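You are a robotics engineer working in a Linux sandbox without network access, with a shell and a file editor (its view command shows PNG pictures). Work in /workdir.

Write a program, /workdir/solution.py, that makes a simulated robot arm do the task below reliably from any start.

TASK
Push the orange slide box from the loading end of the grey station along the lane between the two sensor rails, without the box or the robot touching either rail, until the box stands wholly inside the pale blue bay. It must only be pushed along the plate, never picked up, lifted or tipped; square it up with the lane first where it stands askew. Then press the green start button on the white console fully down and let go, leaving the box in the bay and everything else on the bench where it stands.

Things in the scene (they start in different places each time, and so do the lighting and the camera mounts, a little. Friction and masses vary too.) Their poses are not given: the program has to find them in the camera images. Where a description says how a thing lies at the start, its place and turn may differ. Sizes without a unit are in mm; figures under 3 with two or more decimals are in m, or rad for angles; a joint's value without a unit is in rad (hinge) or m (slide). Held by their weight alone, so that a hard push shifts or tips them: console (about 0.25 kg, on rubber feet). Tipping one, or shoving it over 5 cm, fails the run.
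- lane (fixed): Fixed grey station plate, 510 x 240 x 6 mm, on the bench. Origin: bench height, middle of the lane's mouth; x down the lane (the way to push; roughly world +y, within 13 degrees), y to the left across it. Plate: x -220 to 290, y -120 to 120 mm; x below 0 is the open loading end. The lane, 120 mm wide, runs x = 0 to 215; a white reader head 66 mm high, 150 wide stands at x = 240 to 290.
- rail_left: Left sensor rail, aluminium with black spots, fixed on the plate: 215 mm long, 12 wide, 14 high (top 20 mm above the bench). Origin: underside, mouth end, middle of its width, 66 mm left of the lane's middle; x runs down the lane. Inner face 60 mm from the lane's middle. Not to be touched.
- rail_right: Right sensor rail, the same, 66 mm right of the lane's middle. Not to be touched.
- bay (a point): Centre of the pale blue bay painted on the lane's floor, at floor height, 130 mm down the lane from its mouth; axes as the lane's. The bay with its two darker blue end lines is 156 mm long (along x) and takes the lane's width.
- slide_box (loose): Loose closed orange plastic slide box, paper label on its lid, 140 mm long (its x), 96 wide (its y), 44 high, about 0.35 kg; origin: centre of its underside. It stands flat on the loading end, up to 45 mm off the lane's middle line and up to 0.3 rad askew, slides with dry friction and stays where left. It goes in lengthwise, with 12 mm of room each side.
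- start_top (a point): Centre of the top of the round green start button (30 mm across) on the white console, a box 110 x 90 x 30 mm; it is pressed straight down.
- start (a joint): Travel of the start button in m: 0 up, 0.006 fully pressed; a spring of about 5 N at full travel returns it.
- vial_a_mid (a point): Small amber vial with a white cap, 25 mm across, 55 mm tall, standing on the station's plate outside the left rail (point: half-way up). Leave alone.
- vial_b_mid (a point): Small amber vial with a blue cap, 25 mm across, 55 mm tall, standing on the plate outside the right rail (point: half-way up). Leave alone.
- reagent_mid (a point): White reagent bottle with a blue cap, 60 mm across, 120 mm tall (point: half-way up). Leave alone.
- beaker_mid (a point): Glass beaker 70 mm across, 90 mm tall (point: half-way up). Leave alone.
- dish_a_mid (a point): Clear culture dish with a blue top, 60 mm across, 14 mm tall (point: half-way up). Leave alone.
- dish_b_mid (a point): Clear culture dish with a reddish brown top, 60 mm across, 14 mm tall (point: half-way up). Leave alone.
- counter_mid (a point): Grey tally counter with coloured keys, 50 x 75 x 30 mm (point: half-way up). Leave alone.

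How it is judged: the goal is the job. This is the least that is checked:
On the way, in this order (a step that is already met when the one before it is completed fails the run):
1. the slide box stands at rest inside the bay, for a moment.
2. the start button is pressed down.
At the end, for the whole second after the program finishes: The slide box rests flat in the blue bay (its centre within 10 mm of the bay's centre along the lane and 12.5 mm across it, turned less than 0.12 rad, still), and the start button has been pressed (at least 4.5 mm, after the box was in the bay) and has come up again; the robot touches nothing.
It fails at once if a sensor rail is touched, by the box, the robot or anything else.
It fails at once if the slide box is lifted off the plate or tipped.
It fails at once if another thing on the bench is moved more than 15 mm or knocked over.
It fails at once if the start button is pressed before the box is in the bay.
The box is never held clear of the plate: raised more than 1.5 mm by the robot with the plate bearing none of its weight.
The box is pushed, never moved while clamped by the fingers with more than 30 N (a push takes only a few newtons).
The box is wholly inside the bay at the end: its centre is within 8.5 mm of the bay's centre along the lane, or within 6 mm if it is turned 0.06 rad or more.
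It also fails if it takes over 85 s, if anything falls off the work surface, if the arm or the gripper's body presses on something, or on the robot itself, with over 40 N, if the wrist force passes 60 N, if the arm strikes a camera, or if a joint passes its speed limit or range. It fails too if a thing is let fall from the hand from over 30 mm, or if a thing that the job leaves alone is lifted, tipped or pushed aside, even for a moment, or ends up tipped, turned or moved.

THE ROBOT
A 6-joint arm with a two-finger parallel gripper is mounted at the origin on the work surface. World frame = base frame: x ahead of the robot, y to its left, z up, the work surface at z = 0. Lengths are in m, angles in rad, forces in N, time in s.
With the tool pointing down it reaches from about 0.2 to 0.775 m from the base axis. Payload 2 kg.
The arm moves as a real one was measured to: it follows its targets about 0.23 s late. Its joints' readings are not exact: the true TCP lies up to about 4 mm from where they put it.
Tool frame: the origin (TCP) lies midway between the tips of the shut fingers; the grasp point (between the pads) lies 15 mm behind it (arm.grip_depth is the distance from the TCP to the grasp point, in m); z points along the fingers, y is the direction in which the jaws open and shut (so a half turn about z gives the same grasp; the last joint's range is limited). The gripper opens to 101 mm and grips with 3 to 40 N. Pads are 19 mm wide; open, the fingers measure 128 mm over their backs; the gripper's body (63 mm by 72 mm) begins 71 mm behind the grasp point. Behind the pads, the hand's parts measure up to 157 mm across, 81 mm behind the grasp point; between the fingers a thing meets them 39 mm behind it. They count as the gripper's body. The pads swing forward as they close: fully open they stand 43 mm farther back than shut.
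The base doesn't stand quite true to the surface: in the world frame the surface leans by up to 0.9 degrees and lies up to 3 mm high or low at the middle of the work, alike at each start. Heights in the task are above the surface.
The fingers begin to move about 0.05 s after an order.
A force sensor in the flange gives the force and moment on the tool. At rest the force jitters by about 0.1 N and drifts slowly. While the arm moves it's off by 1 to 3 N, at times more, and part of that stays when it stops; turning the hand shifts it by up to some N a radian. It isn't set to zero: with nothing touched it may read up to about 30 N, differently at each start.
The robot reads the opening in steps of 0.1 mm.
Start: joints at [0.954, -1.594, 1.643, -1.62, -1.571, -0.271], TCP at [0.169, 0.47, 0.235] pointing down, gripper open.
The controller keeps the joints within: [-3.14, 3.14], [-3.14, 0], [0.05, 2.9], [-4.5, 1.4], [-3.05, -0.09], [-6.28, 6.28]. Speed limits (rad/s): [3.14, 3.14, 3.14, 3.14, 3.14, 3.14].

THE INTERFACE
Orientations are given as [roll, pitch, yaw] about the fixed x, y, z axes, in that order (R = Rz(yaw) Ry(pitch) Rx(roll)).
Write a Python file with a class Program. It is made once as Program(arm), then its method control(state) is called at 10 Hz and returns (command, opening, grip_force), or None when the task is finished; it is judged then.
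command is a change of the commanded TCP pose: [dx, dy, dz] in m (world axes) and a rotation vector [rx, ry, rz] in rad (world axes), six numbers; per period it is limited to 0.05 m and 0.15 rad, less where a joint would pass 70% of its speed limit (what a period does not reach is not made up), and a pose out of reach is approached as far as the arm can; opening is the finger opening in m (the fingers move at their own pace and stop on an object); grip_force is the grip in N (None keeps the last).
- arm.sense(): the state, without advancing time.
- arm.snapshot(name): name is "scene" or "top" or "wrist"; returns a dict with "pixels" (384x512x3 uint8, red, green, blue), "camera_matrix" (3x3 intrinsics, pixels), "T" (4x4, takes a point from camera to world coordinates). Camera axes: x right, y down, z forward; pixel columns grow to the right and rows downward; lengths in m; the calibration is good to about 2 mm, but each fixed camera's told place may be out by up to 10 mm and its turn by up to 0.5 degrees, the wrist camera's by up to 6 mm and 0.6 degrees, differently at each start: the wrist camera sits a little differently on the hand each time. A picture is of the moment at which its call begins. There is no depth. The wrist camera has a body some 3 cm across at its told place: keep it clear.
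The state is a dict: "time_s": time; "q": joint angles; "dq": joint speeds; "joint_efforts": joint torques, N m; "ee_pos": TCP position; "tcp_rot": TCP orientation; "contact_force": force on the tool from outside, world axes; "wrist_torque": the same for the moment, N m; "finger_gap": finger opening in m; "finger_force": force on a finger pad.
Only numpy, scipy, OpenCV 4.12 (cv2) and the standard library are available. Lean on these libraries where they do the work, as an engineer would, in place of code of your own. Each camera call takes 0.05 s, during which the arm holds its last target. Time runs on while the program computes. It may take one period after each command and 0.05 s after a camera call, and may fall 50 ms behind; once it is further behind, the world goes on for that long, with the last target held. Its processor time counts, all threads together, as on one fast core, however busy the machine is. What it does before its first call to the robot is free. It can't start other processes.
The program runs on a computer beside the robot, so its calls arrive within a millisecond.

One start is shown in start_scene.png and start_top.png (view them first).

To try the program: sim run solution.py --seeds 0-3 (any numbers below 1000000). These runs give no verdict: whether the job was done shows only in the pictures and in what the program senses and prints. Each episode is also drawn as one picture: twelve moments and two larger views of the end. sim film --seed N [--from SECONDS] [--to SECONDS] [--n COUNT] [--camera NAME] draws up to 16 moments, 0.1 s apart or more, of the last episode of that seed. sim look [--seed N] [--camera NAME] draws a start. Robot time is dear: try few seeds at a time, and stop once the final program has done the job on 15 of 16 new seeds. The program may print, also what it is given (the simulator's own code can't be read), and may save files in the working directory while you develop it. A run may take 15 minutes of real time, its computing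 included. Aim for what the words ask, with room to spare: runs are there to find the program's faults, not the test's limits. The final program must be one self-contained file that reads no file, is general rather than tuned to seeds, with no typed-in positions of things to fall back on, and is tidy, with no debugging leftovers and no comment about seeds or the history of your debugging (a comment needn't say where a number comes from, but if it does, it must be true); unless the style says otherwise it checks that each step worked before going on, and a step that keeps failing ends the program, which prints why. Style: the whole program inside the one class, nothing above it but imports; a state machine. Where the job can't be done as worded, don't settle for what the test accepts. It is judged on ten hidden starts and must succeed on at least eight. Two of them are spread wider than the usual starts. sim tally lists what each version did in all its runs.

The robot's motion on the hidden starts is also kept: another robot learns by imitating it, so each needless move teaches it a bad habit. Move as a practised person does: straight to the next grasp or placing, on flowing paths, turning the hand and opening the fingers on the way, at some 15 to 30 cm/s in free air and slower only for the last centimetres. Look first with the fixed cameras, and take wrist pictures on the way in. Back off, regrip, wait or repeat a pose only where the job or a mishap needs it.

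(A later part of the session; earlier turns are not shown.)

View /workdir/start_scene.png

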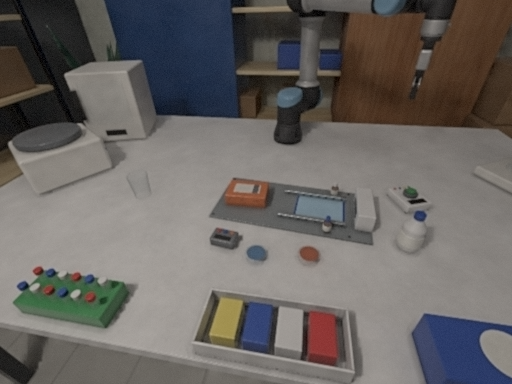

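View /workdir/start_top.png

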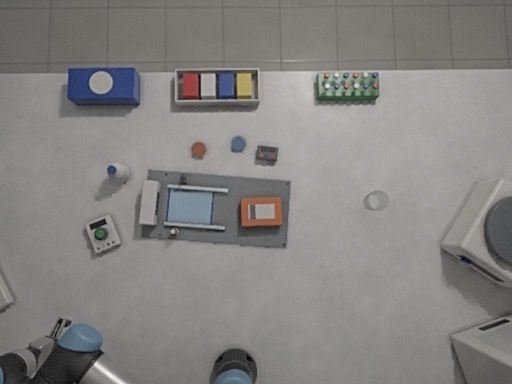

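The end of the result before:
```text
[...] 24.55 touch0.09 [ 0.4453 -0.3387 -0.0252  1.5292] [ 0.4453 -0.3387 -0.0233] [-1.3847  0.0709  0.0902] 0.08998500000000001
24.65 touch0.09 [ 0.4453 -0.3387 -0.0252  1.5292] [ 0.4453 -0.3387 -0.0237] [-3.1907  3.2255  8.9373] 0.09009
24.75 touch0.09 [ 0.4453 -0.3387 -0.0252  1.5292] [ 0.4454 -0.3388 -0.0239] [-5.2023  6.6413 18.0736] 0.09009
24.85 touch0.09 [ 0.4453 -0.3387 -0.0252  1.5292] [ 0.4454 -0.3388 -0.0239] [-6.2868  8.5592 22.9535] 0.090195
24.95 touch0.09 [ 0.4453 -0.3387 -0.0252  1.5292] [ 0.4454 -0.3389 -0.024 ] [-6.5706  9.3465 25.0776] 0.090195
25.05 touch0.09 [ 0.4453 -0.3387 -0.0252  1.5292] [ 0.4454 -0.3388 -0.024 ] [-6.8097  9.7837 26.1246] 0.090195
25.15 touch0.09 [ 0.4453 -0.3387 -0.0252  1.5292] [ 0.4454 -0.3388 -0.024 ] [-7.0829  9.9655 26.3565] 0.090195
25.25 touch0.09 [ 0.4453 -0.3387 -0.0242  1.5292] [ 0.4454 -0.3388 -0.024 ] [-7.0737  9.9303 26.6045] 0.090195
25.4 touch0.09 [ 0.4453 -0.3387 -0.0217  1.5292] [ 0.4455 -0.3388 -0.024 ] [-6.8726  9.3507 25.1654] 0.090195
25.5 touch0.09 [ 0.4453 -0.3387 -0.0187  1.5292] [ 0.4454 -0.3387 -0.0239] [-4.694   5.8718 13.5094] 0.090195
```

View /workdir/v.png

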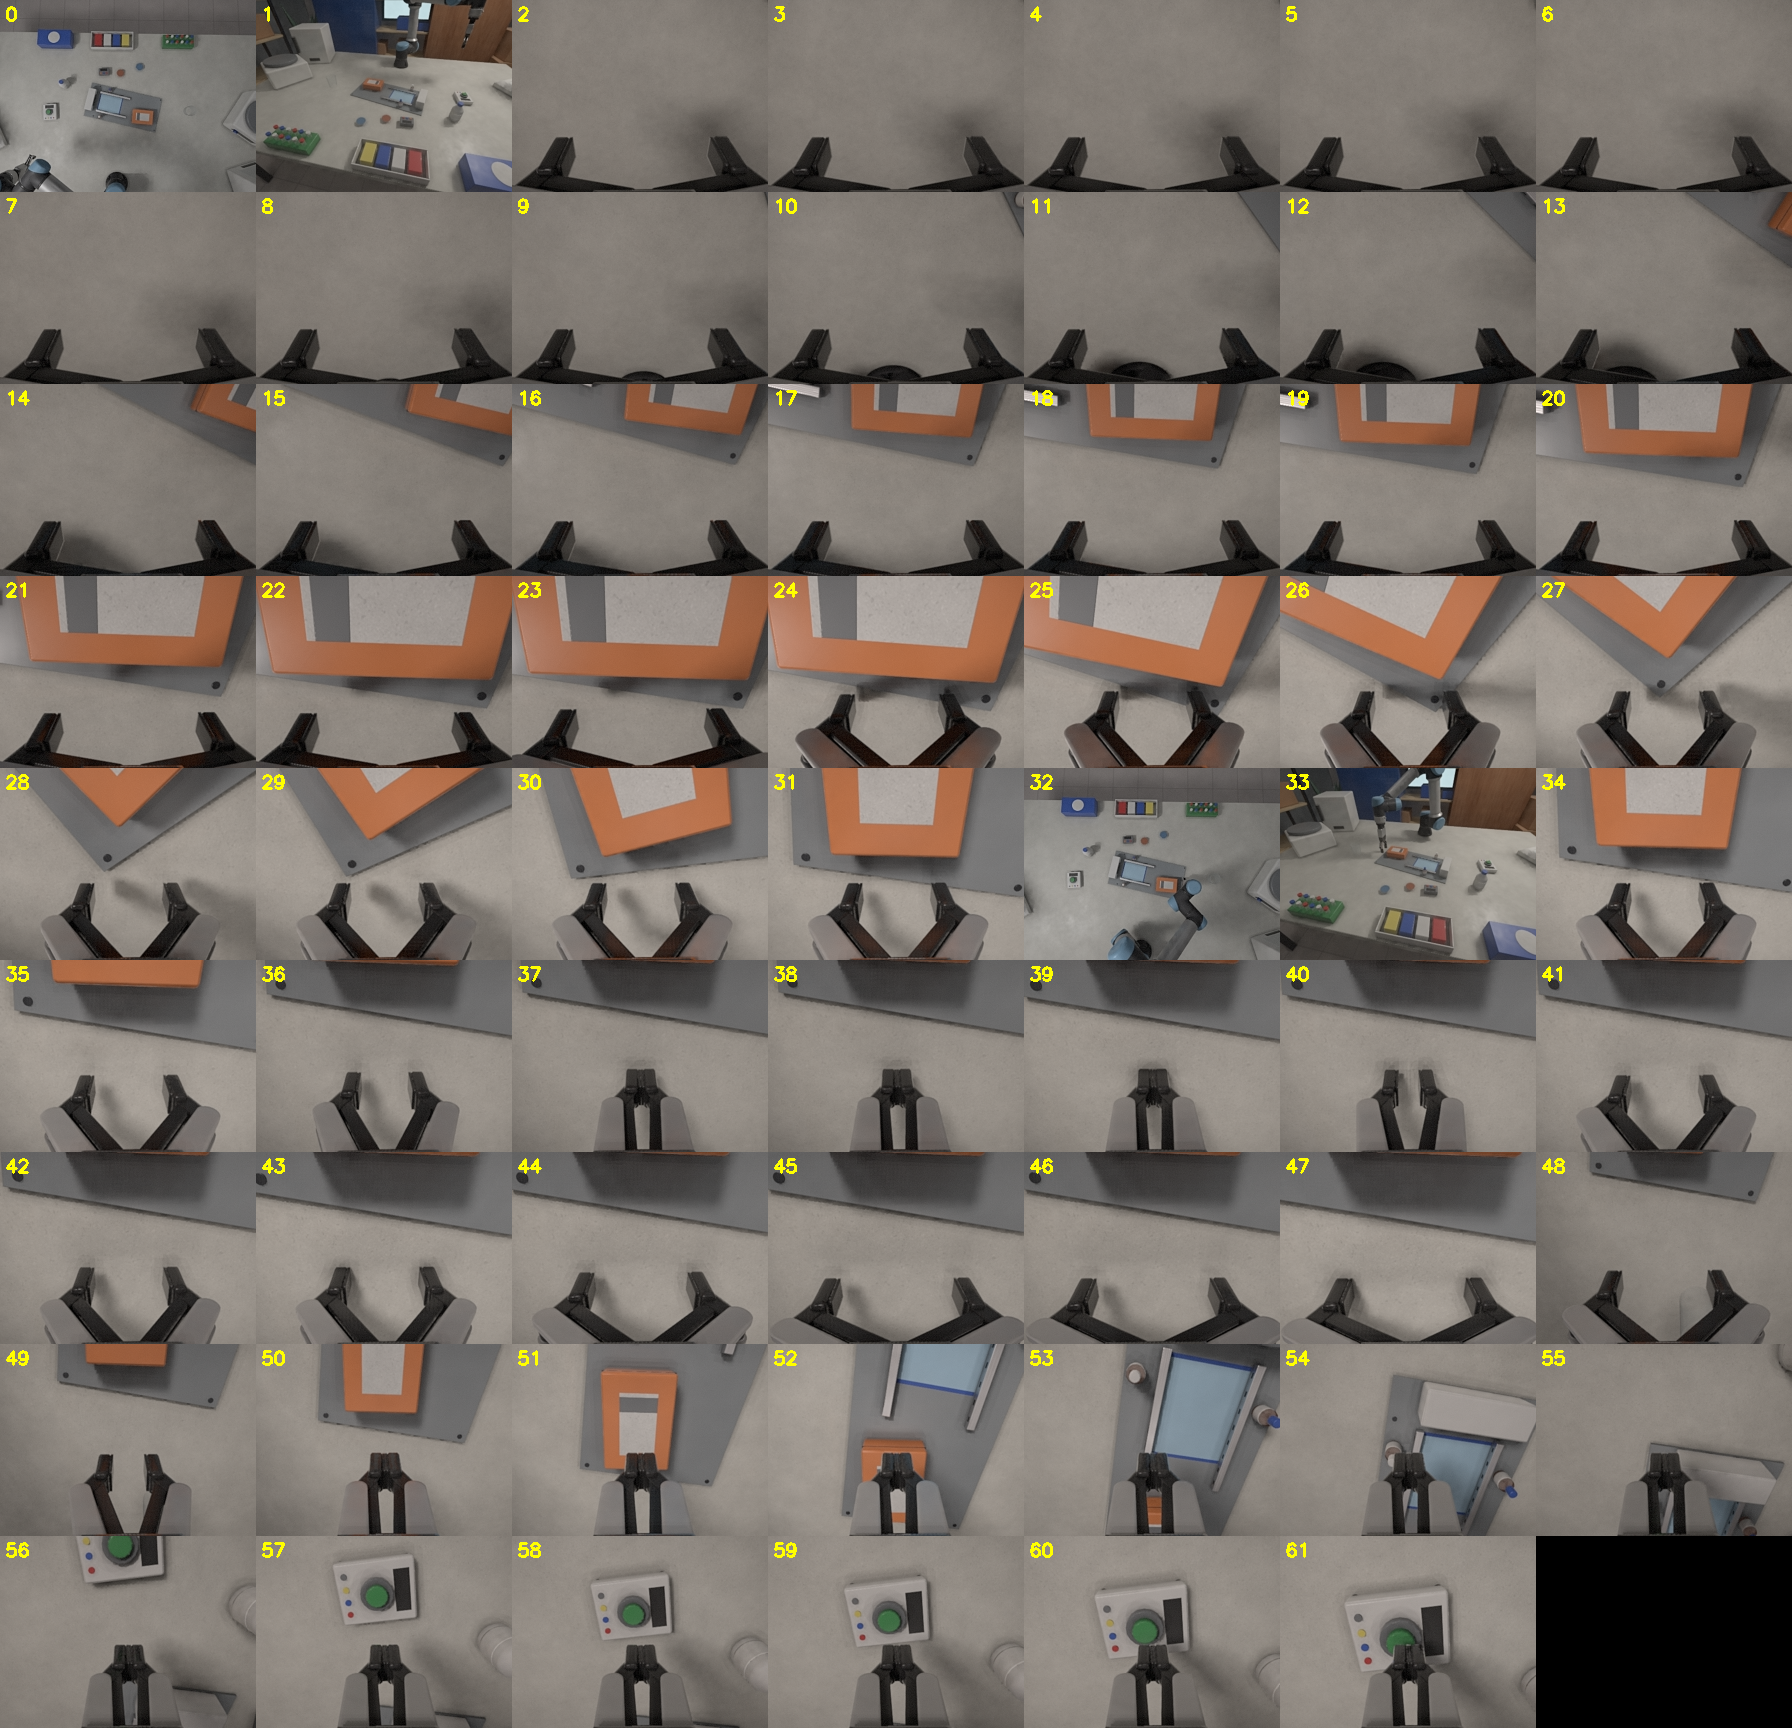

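```bash
cd /workdir; python3 -c "
import pickle,glob,cv2,numpy as np
log,pics=pickle.load(open(glob.glob('data/e_*')[0],'rb'))
a=[cv2.resize(pics[i]['pixels'][...,::-1],None,fx=1.8,fy=1.8,interpolation=cv2.INTER_CUBIC) for i in (23,31,52,53,51,60)]
cv2.imwrite('v.png',np.vstack([np.hstack(a[i:i+2]) for i in range(0,len(a),2)]))
a=[cv2.resize((255*(pics[i]['pixels'][200:,:,::-1]/255)**.5).astype('uint8'),None,fx=3,fy=3,interpolation=cv2.INTER_CUBIC) for i in (2,42,38)]
cv2.imwrite('v2.png',np.vstack(a))
"
```

View /workdir/v.png

View /workdir/v2.png

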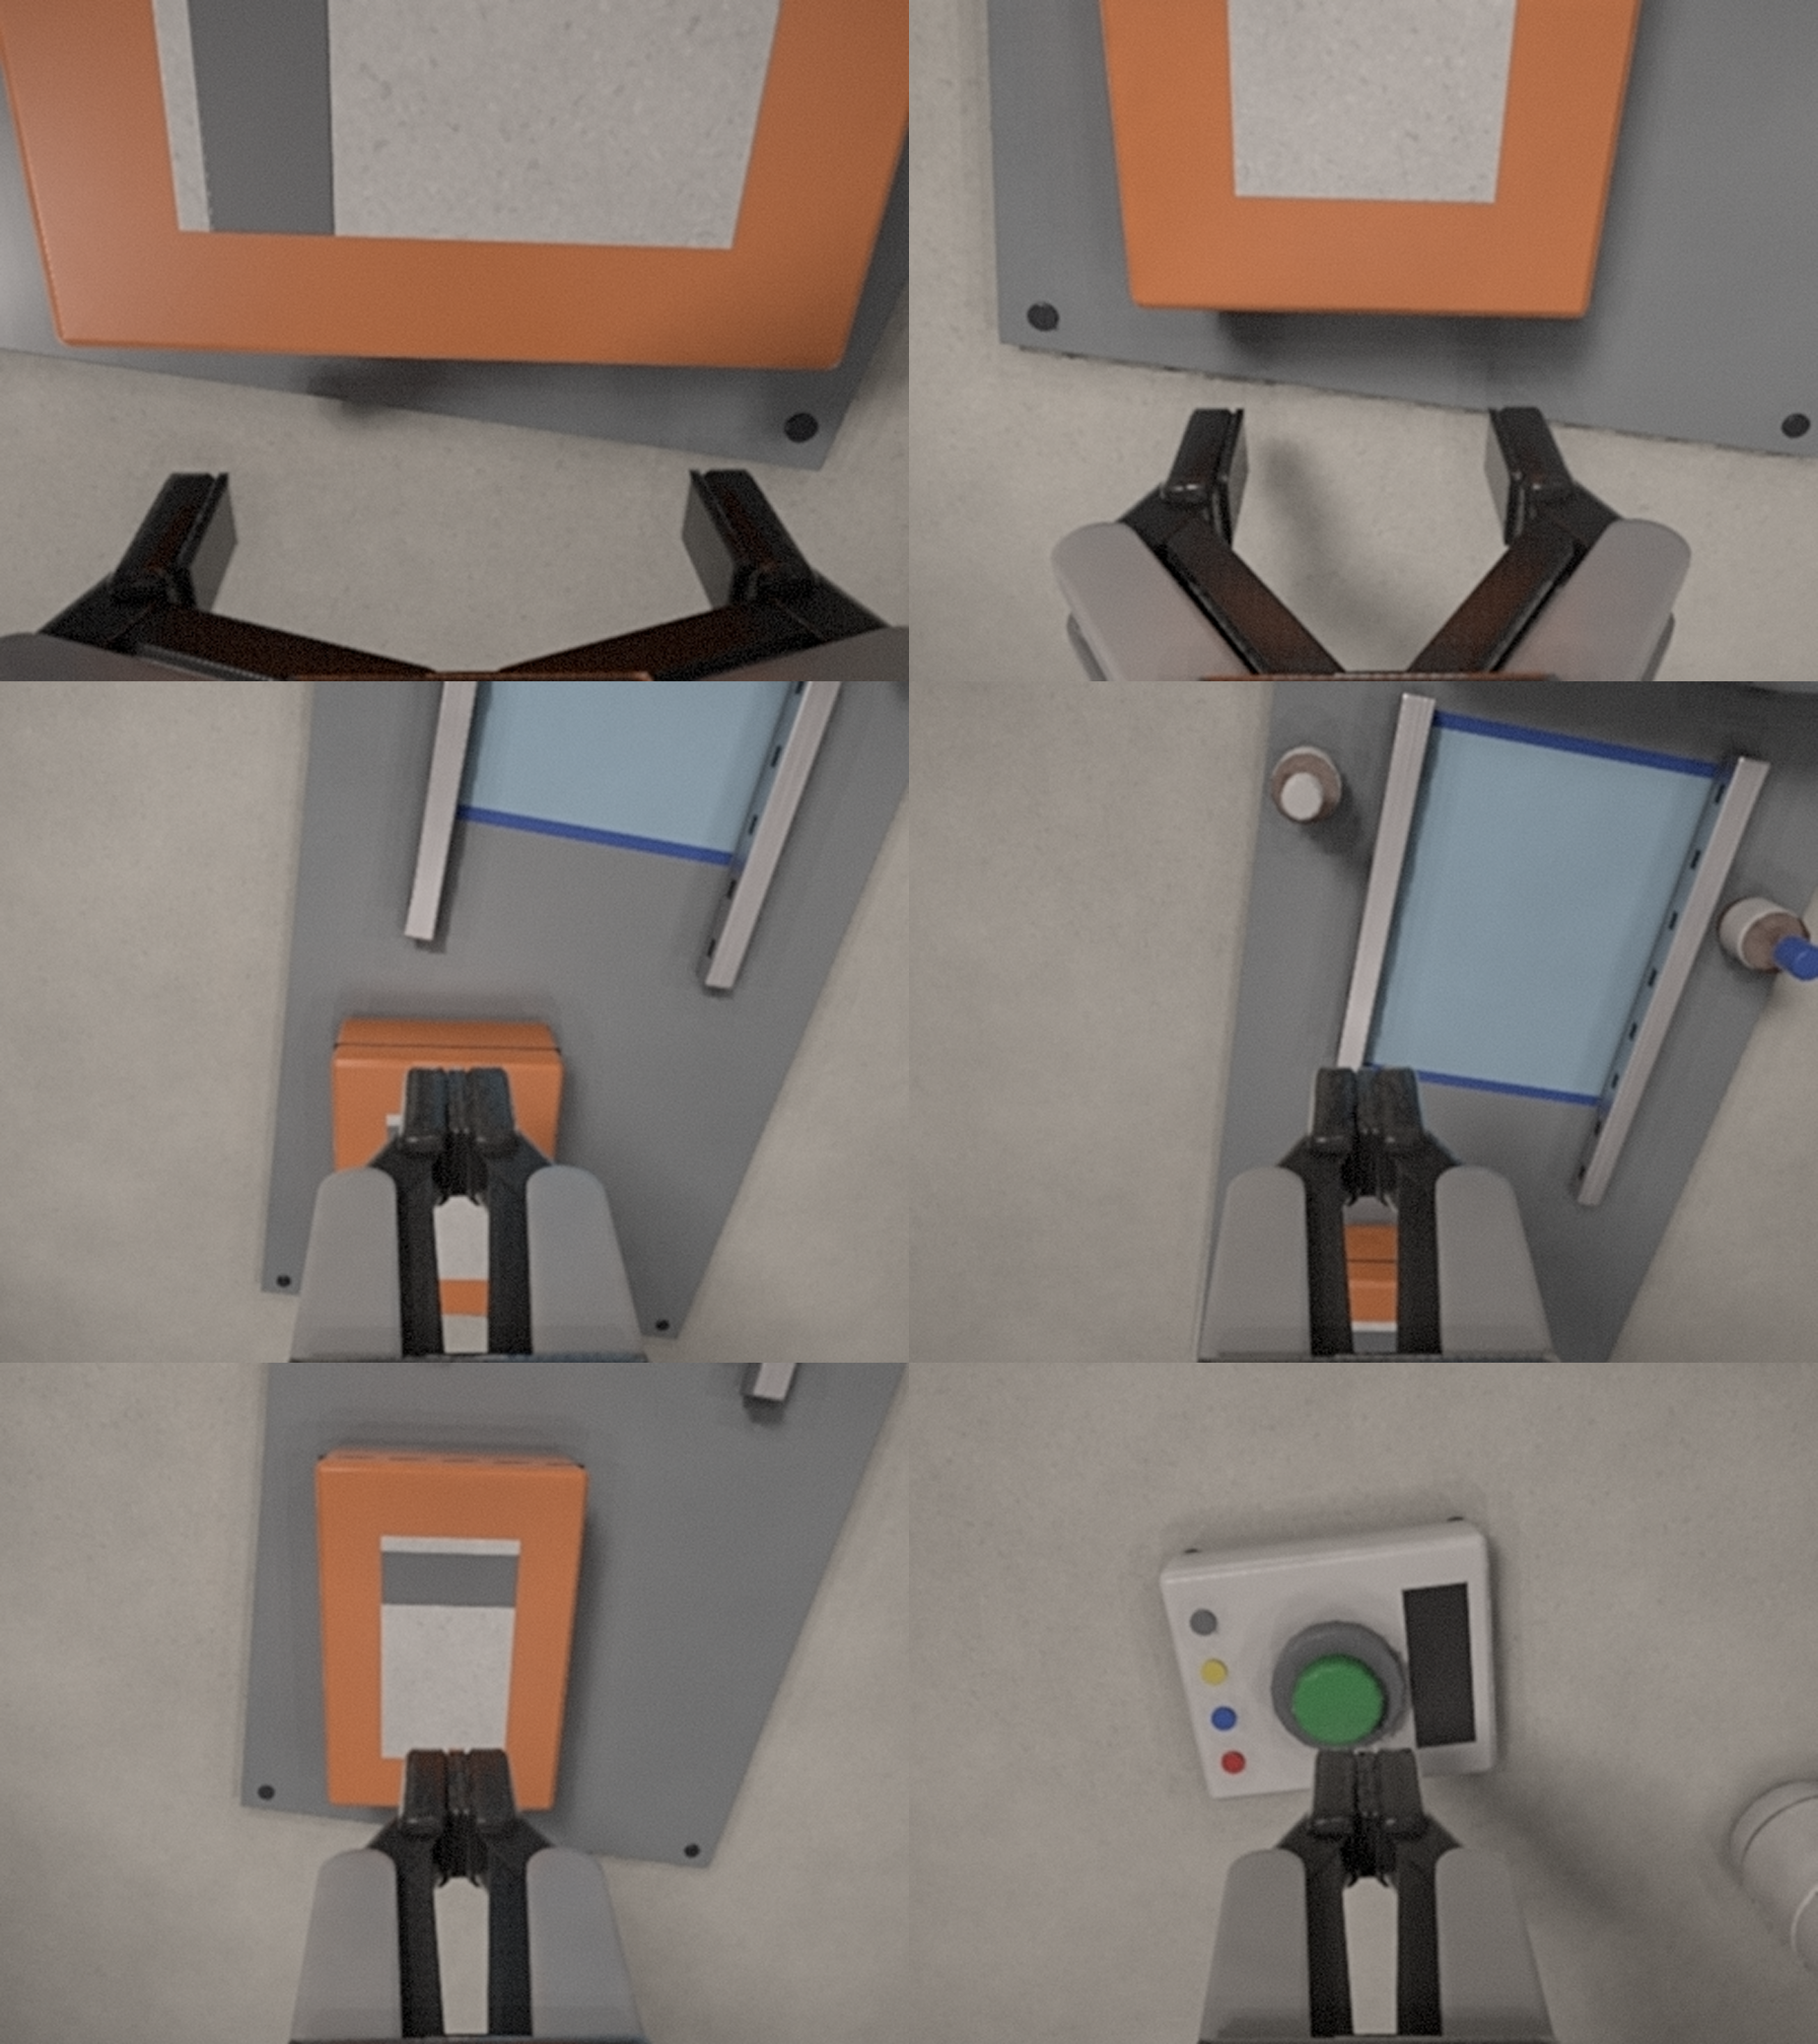

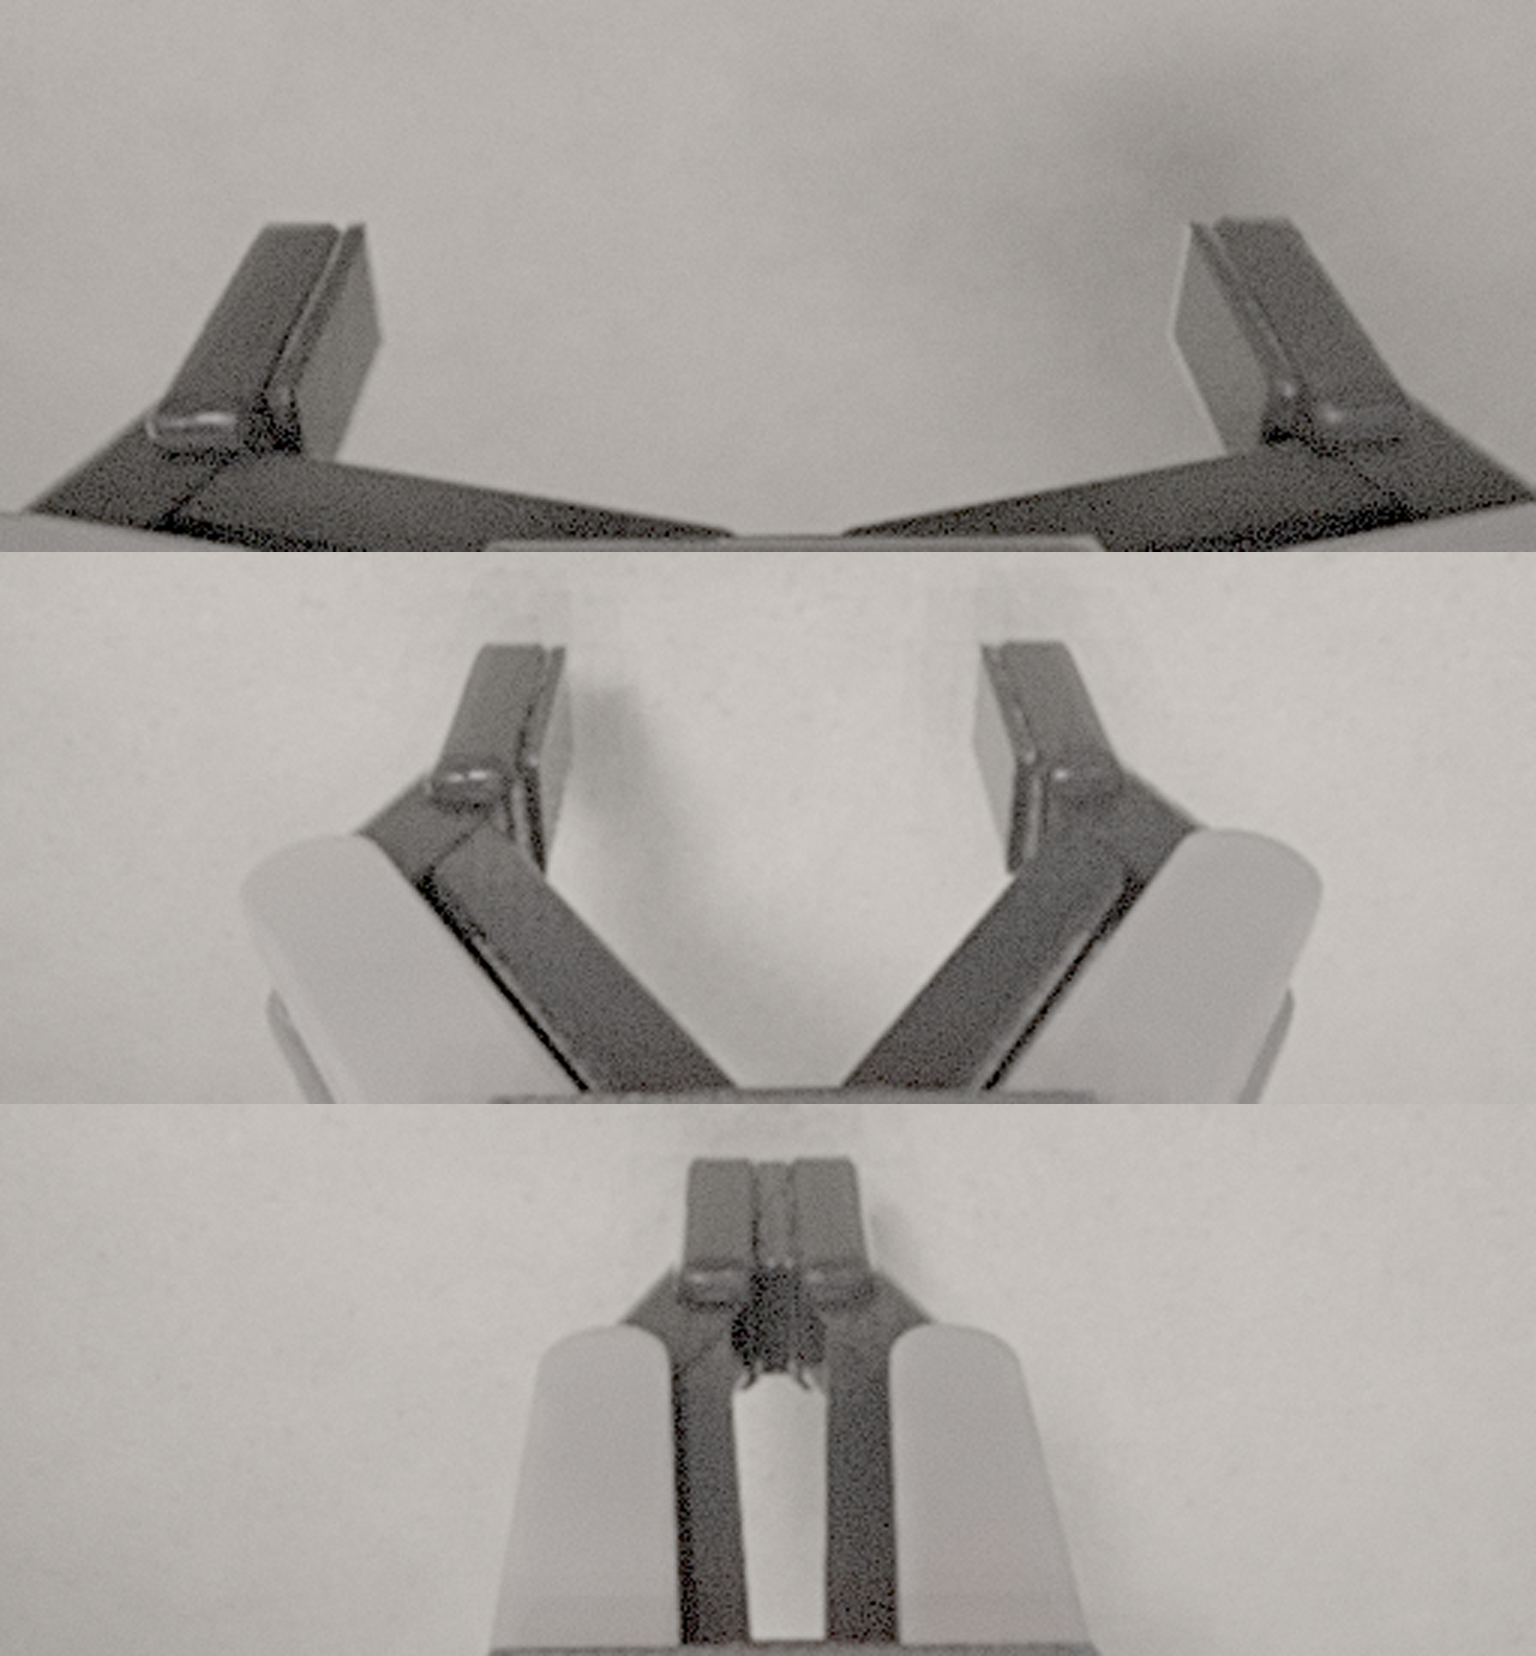

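```bash
cd /workdir; mkdir -p wr; for s in $(seq 0 39); do f=$(sim look --seed $s --camera wrist | cut -d' ' -f2); cp $f wr/$s.png; done
cat > m.py <<'E'
import pickle,glob,cv2,numpy as np
from scipy.spatial.transform import Rotation as Rot
np.set_printoptions(precision=4,suppress=True,linewidth=160)
log,pics=pickle.load(open(glob.glob('data/e_*')[0],'rb'))
def H(st):
    T=np.eye(4);T[:3,:3]=Rot.from_euler('xyz',st['tcp_rot']).as_matrix();T[:3,3]=st['ee_pos'];return T
for i in (2,10,12,27,52,53): print((np.linalg.inv(H(pics[i]['st']))@pics[i]['T'])[:3].ravel())
M=np.linalg.inv(H(pics[2]['st']))@pics[2]['T'];K=pics[2]['camera_matrix']
out=[]
for s in range(40):
    g=cv2.GaussianBlur(cv2.imread('wr/%d.png'%s)[...,2].astype('f4'),(0,0),1);o=[]
    for u in (102,408):
        w=g[245:305,u-45:u+45];lo=np.percentile(w,3);hi=np.median(w[:8]);m=(w<(lo+hi)/2).astype('u1')
        n,l,st,c=cv2.connectedComponentsWithStats(m);v,uu=np.nonzero(l==1+st[1:,4].argmax());k=v<v.min()+8
        o+=[uu[k].mean()+u-45,v[k].mean()+245]
    out.append(o);print(s,np.array(o),lo,hi)
out=np.array(out);m=out.mean(0);print(m,out.std(0))
for p in m.reshape(2,2):
    d=M[:3,:3]@np.linalg.inv(K)@[*p,1]
    for z in(-.042,-.043,-.045):print(M[:3,3]+d*(z-M[2,3])/d[2])
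a=[cv2.resize(cv2.imread('wr/%d.png'%i),(200,150)) for i in range(40)]
cv2.imwrite('v.png',np.vstack([np.hstack(a[i:i+8]) for i in range(0,40,8)]))
# rectify plate
a=[]
for i in (50,52,53):
    p=pics[i];la=1.3545;e=np.array([np.cos(la),np.sin(la),0]);n=np.array([-e[1],e[0],0]);o=np.array([.539,.058,.009])-.13*e
    Ti=np.linalg.inv(p['T']);Hm=K@np.c_[Ti[:3,:3]@e*.0005,-Ti[:3,:3]@n*.0005,Ti[:3,:3]@(o-.26*e+.15*n)+Ti[:3,3]]
    a.append(cv2.warpPerspective(p['pixels'][...,::-1],Hm,(1000,600),flags=cv2.WARP_INVERSE_MAP|cv2.INTER_CUBIC))
cv2.imwrite('v2.png',np.vstack(a))
E
python3 m.py
```

View /workdir/v.png

View /workdir/v2.png

```text
[-0.0002 -0.905  -0.4255  0.0996  1.      0.0005 -0.0015  0.      0.0016 -0.4255  0.905  -0.1733]
[-0.0002 -0.905  -0.4255  0.0996  1.      0.0005 -0.0015  0.      0.0016 -0.4255  0.905  -0.1732]
[-0.0002 -0.905  -0.4254  0.0996  1.      0.0005 -0.0015 -0.      0.0016 -0.4254  0.905  -0.1733]
[-0.0002 -0.905  -0.4255  0.0996  1.      0.0005 -0.0015 -0.      0.0015 -0.4255  0.905  -0.1733]
[-0.0002 -0.905  -0.4255  0.0996  1.      0.0005 -0.0015  0.      0.0016 -0.4255  0.905  -0.1732]
[-0.0002 -0.905  -0.4254  0.0996  1.      0.0005 -0.0016  0.      0.0016 -0.4254  0.905  -0.1732]
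0 [103.1075 278.7168 414.8407 276.2788] 35.027397 95.859634
1 [ 88.1    274.8148 398.4794 273.764 ] 33.871193 112.720085
2 [103.4081 276.75   409.1235 278.0576] 34.367554 126.37413
3 [ 96.7563 269.7706 411.6849 269.1975] 28.44588 123.06824
4 [103.3515 260.1757 405.9877 258.8893] 26.112438 86.28276
5 [104.4579 253.7363 411.4163 255.0327] 31.000727 116.276665
6 [ 99.8925 273.7527 418.5236 272.7891] 19.164062 108.822556
7 [ 93.3555 269.9688 405.9189 268.888 ] 25.568022 126.42429
8 [ 92.8511 271.1617 404.6436 273.72  ] 23.709595 133.58794
9 [104.4515 268.8246 417.0881 268.8238] 42.047924 106.72399
10 [ 92.7647 272.898  395.4805 271.8516] 25.41066 118.21945
11 [107.6085 275.8643 410.5146 277.1464] 30.31835 140.2044
12 [ 93.0399 266.7609 411.8155 266.8303] 23.098476 125.10241
13 [105.2705 270.1516 419.9805 271.1172] 35.21693 122.98328
14 [102.4358 274.9572 412.7774 274.7664] 41.290333 129.71704
15 [ 79.8541 269.7509 397.6679 269.781 ] 33.52841 123.21097
16 [ 94.086  278.7384 408.6572 279.7279] 43.65996 133.49709
17 [ 91.9384 261.779  411.1264 263.9693] 32.752415 110.770905
18 [ 98.6581 279.8309 414.9635 281.7664] 22.092236 115.110886
19 [ 91.0634 269.7537 400.1434 271.8837] 26.834894 142.8294
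20 [ 97.1526 269.8956 411.9288 269.7153] 27.455025 143.4277
21 [ 97.6481 263.8481 412.0625 264.7904] 23.580477 124.8302
22 [103.3708 270.7978 408.6245 269.7695] 29.155828 128.14919
23 [ 96.4586 275.8684 415.2274 277.7798] 27.132875 134.72672
24 [ 87.2021 254.695  395.7231 252.8385] 30.174341 127.974976
25 [ 88.6397 275.0891 398.2076 273.1949] 25.951298 136.83817
26 [ 95.2714 279.803  405.5021 281.1235] 20.140875 116.961365
27 [110.8207 263.9323 416.6    264.2213] 26.981085 133.96677
28 [ 93.476  257.7454 400.6926 258.7741] 23.412945 131.7191
29 [ 98.3547 279.8453 412.1144 277.8007] 32.11033 135.20404
30 [102.144  273.0576 405.7054 271.8721] 23.49671 133.87613
31 [110.255  259.0319 422.7887 261.8755] 32.8311 143.35083
32 [ 93.9286 267.891  408.9355 270.1452] 34.54587 138.28394
33 [ 98.7617 251.769  410.3546 253.8964] 18.972204 93.31331
34 [ 92.9693 276.8621 402.6568 277.7638] 25.948465 132.06442
35 [106.9046 272.7901 407.5375 270.9792] 25.93963 92.920334
36 [106.7606 262.8069 412.4235 261.8667] 24.466274 128.89793
37 [ 99.2649 266.75   401.1046 267.0962] 34.472664 125.99089
38 [101.0956 275.7537 412.623  277.1311] 37.37047 128.32306
39 [105.4375 262.1708 416.337  261.7609] 23.700619 131.34021
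[ 98.3092 269.464  408.9496 269.7169] [6.75   7.4513 6.7284 7.364 ]
[ 0.0064 -0.0586 -0.042 ]
[ 0.0071 -0.0581 -0.043 ]
[ 0.0085 -0.0572 -0.045 ]
[ 0.0064  0.0589 -0.042 ]
[ 0.0071  0.0584 -0.043 ]
[ 0.0085  0.0575 -0.045 ]
```

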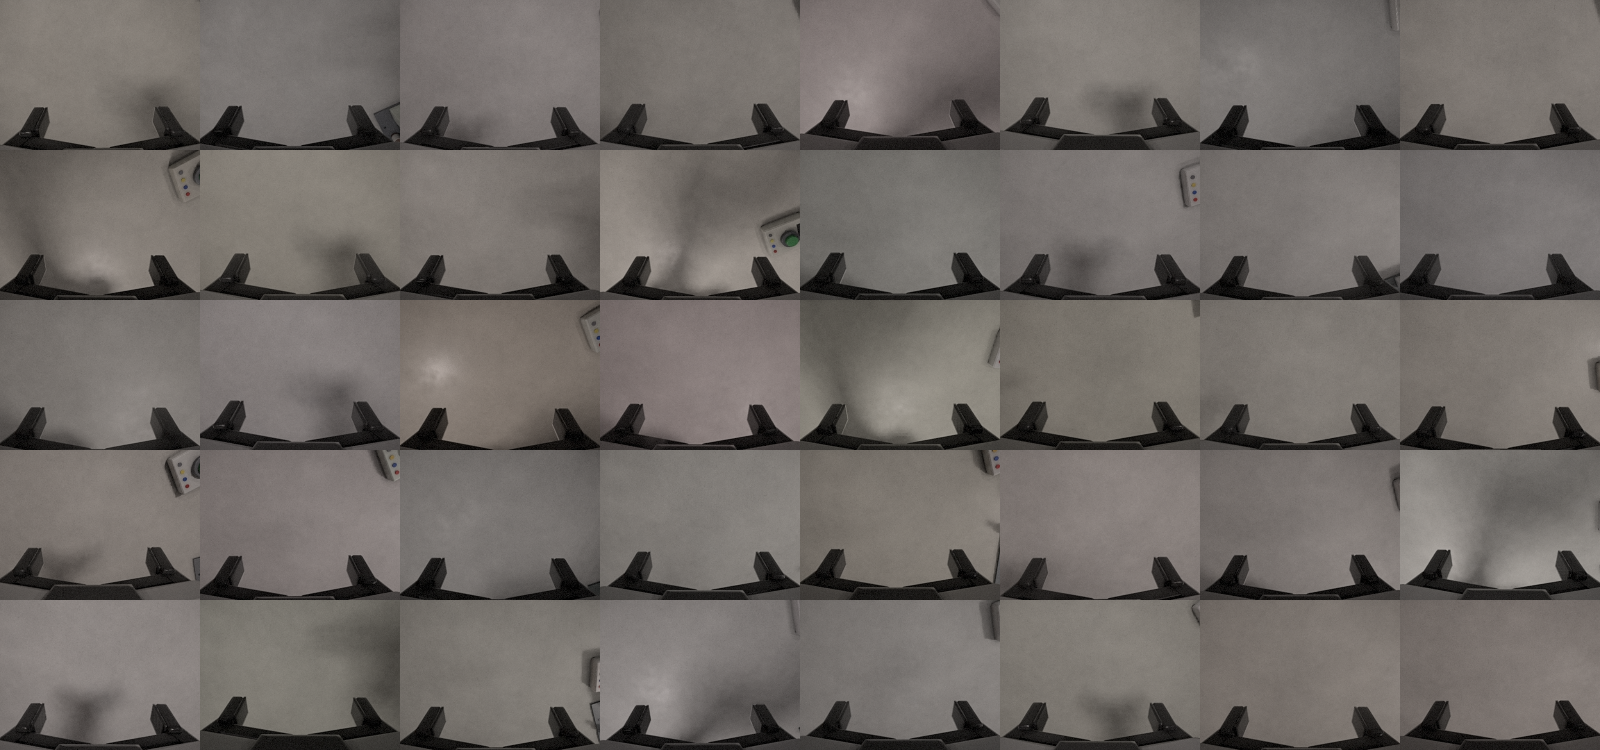

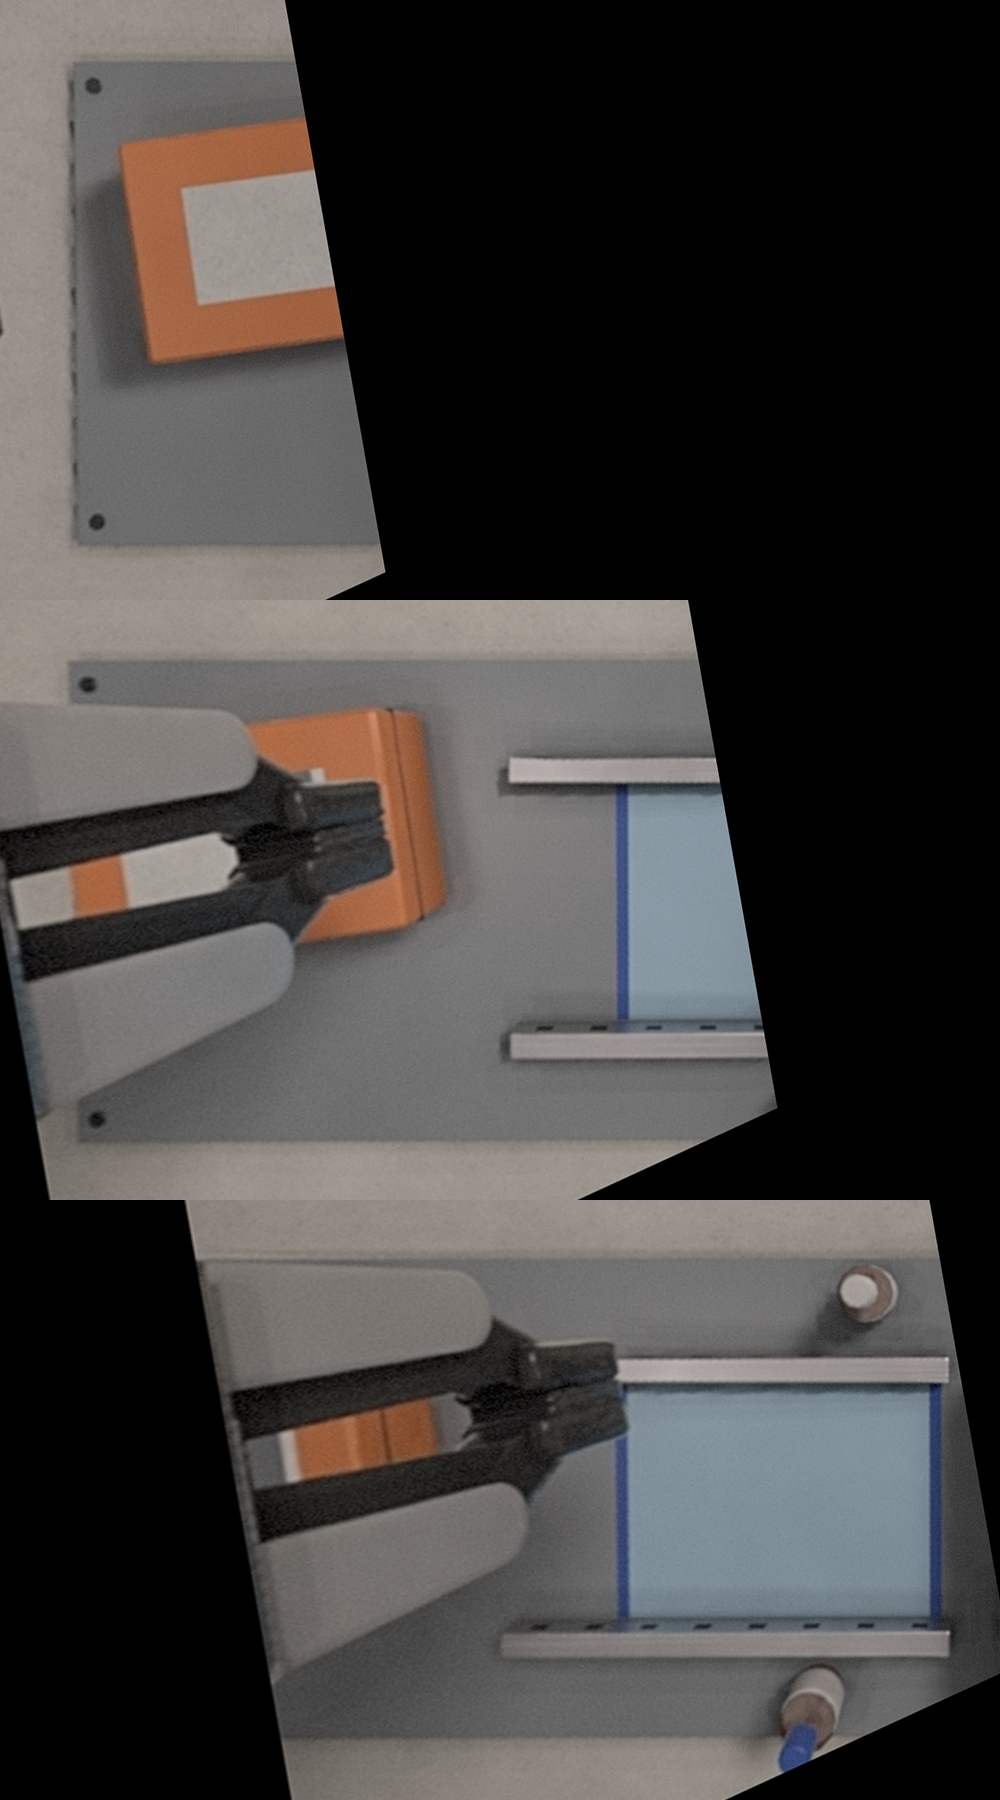

